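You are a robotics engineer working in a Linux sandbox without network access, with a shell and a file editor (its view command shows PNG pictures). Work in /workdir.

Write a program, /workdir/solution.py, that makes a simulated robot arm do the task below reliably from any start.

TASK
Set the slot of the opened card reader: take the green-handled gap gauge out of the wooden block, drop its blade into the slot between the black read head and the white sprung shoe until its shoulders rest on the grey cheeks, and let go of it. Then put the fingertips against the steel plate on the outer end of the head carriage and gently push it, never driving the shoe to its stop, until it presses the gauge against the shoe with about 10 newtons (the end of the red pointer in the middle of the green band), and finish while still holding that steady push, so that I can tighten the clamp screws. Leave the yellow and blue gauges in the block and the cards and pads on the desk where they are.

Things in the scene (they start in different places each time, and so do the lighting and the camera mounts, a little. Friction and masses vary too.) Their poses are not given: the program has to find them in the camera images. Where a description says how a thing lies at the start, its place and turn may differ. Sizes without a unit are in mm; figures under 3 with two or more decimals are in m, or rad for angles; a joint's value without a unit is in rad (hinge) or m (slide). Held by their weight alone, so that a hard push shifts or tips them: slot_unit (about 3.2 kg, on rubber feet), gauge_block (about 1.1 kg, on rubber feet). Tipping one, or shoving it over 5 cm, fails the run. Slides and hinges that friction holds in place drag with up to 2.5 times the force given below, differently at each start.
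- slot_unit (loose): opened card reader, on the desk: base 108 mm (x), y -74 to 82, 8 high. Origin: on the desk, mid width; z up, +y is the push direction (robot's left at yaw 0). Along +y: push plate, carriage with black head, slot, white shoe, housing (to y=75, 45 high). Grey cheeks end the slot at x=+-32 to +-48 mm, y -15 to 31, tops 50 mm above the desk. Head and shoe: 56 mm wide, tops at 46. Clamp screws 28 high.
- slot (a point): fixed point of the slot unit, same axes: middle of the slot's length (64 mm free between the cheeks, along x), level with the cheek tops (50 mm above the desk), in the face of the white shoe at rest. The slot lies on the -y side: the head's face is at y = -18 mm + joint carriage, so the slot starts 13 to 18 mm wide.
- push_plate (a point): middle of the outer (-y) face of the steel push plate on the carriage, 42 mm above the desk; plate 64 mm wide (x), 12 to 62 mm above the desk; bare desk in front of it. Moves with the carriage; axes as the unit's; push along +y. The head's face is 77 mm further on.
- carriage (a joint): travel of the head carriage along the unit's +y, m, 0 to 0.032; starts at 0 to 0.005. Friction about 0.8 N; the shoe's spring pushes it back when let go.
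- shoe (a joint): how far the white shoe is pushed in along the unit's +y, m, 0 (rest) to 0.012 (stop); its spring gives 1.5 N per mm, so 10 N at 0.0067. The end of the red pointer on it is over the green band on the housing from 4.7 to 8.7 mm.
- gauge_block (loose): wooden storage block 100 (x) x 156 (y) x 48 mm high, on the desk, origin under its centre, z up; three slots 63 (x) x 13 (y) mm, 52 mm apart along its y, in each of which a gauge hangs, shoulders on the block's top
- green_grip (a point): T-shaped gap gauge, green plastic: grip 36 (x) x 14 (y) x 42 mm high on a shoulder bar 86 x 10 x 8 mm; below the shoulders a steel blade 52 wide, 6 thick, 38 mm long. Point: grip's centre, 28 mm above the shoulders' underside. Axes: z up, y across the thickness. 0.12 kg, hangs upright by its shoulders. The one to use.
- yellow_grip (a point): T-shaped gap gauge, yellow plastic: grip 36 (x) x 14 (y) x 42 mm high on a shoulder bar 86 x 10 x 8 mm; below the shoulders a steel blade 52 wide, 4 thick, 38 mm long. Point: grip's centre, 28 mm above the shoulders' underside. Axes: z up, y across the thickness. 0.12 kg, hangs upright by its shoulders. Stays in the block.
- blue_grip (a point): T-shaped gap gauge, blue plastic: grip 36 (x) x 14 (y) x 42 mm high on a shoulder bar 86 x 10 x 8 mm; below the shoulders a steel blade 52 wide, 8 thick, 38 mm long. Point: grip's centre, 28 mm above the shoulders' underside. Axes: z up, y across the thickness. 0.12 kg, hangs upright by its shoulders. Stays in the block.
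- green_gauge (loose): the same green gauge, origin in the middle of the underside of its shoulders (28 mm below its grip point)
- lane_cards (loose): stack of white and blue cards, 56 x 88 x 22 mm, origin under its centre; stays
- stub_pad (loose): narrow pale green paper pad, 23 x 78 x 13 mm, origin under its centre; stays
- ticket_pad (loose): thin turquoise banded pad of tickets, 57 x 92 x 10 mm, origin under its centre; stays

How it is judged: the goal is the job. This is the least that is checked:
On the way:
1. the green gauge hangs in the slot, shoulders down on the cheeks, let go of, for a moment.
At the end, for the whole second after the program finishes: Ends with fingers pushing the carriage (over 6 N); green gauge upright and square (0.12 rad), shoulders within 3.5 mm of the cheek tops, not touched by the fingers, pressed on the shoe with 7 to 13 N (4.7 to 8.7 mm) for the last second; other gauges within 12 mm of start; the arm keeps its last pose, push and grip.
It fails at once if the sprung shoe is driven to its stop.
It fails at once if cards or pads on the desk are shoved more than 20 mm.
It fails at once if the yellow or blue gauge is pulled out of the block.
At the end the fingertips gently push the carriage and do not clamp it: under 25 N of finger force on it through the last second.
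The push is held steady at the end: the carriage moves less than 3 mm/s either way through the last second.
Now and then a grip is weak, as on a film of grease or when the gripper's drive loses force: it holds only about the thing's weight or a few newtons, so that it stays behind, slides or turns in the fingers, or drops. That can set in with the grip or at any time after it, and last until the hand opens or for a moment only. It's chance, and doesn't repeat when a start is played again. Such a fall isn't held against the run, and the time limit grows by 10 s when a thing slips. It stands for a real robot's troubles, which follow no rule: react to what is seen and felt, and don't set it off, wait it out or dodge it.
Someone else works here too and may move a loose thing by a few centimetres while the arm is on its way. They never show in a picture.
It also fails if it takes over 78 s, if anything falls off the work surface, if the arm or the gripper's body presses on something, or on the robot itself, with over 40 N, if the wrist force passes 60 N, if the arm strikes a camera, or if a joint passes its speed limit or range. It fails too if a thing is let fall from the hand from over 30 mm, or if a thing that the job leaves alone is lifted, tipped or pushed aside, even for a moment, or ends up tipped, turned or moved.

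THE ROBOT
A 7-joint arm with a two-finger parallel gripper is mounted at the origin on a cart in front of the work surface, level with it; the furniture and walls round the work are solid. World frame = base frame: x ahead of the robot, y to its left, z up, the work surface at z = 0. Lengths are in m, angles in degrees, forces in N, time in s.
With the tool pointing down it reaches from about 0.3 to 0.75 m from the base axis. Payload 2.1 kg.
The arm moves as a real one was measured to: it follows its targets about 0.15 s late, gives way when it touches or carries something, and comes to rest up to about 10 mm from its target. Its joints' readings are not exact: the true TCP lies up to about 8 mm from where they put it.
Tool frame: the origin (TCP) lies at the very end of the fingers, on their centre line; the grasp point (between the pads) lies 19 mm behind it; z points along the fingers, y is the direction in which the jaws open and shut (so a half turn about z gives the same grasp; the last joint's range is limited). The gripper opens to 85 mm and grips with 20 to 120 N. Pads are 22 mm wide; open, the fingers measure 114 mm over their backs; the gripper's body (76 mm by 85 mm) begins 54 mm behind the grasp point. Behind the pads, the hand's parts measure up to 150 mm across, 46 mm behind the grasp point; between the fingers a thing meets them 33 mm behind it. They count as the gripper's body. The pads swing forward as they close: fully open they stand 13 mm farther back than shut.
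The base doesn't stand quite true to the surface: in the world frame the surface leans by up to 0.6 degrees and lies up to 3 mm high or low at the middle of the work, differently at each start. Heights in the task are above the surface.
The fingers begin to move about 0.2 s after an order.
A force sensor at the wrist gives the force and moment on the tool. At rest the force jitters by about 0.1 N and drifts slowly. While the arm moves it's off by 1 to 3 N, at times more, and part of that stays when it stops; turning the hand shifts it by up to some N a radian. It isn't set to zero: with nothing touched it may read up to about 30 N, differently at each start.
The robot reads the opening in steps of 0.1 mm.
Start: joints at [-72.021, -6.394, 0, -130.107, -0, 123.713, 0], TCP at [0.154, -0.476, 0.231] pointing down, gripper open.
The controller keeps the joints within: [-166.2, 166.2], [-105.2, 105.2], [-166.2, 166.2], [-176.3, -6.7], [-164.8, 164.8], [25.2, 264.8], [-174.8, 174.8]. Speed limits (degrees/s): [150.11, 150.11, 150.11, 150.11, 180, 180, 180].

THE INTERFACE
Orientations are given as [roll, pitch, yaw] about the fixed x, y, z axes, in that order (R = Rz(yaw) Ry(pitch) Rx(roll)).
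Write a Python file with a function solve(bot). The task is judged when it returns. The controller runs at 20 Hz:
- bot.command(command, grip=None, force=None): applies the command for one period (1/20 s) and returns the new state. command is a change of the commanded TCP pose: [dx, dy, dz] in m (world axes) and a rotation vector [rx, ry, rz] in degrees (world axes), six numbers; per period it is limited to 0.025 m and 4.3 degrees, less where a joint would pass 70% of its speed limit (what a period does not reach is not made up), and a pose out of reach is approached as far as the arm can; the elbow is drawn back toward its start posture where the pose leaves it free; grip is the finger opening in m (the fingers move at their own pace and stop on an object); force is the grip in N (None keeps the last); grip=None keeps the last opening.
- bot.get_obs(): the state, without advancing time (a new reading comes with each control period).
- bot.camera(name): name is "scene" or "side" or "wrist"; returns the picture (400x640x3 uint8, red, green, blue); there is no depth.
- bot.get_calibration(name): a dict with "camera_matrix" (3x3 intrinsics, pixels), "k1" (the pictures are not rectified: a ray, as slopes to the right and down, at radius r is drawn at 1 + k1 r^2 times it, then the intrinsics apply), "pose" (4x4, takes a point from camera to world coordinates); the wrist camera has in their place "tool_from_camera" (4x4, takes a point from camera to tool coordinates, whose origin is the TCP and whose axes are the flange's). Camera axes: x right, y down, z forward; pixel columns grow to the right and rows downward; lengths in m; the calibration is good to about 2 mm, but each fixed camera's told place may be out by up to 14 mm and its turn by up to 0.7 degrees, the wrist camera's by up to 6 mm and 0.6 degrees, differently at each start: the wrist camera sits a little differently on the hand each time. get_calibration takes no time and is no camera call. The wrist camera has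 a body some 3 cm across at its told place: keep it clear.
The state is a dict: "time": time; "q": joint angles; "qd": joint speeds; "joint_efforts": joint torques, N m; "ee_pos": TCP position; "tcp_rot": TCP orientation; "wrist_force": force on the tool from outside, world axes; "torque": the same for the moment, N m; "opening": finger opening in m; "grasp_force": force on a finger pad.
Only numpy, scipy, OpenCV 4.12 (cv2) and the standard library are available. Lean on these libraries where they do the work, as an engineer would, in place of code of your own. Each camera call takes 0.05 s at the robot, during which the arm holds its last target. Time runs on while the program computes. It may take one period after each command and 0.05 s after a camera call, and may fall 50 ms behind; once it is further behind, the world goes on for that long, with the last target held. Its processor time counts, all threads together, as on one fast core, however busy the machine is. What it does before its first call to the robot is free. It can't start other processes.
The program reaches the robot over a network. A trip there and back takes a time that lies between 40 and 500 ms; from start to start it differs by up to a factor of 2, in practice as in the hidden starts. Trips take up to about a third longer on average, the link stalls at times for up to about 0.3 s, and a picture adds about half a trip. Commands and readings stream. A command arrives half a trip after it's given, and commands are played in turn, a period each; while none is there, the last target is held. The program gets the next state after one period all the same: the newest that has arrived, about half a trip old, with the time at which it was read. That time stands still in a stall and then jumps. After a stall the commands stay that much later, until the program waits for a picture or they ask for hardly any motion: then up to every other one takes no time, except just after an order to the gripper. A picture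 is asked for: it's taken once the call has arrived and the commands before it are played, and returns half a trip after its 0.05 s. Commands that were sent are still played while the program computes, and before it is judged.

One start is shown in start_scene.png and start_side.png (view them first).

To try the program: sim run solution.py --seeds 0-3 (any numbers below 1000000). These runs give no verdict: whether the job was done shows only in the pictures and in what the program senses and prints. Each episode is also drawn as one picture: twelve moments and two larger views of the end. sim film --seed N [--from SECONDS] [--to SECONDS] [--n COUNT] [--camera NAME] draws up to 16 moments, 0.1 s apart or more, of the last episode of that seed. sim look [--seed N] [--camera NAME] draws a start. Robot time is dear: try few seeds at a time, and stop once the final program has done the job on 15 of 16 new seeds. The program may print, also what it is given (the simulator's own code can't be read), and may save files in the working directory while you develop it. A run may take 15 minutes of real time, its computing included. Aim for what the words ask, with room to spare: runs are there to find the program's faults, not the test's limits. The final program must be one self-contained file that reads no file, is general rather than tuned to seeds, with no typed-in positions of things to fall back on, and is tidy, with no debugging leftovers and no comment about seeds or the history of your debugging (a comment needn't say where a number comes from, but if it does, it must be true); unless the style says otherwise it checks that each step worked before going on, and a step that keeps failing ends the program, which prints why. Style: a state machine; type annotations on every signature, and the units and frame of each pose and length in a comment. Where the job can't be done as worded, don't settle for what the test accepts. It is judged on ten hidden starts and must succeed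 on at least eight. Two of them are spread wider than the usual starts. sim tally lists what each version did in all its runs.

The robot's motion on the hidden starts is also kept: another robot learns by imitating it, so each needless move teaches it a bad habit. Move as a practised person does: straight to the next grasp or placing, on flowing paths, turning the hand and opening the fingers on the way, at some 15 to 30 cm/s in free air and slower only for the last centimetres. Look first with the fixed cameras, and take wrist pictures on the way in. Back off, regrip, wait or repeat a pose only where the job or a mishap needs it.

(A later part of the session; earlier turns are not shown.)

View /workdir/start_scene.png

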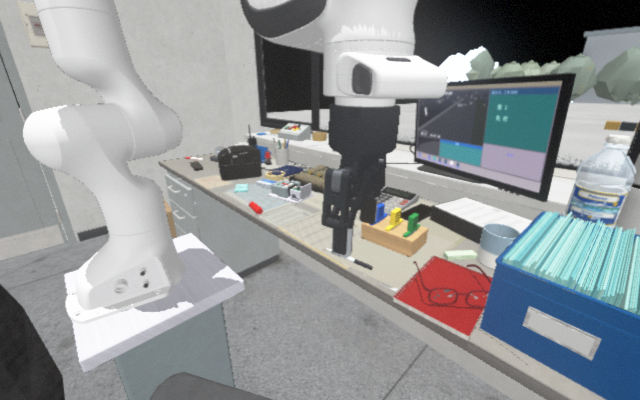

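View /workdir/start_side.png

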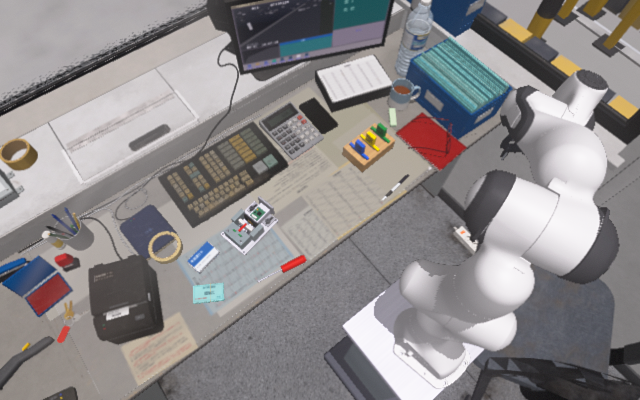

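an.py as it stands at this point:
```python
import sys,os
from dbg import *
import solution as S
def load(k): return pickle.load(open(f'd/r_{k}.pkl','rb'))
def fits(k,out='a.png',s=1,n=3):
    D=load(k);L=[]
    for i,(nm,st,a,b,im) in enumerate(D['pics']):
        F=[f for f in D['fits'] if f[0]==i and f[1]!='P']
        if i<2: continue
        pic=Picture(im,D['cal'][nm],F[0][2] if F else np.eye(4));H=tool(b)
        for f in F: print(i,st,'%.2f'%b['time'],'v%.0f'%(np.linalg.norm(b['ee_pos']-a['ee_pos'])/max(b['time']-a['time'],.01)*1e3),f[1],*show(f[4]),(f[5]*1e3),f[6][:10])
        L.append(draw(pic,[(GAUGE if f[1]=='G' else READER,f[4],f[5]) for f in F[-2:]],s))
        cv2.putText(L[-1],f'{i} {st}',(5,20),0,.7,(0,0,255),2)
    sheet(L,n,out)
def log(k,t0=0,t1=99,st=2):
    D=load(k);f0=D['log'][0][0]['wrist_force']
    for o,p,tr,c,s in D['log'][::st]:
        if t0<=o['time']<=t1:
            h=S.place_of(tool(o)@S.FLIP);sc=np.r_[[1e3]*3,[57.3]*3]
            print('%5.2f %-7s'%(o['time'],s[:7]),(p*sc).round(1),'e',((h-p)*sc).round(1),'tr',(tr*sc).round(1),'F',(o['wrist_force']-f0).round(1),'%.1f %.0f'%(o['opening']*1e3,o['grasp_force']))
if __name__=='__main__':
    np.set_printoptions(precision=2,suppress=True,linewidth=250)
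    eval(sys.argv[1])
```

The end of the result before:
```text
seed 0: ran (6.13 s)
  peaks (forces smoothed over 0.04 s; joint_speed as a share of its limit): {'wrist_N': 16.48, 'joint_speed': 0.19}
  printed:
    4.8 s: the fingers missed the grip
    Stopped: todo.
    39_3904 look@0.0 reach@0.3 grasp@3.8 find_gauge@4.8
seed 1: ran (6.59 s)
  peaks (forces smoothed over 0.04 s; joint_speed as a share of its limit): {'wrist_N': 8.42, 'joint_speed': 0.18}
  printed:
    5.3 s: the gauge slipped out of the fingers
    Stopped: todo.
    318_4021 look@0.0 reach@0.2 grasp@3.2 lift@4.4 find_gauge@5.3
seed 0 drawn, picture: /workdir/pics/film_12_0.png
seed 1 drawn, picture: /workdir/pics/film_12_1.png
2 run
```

```bash
cd /workdir; python3 an.py "fits('39_3904','a.png');log('39_3904',2);fits('318_4021','b.png');log('318_4021',2)"
```

View /workdir/b.png

View /workdir/pics/film_12_0.png

```text
Traceback (most recent call last):
  File "/workdir/an.py", line 23, in <module>
    eval(sys.argv[1])
    ~~~~^^^^^^^^^^^^^
  File "<string>", line 1
    fits('39_3904','a.png');log('39_3904',2);fits('318_4021','b.png');log('318_4021',2)
                           ^
SyntaxError: invalid syntax
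```

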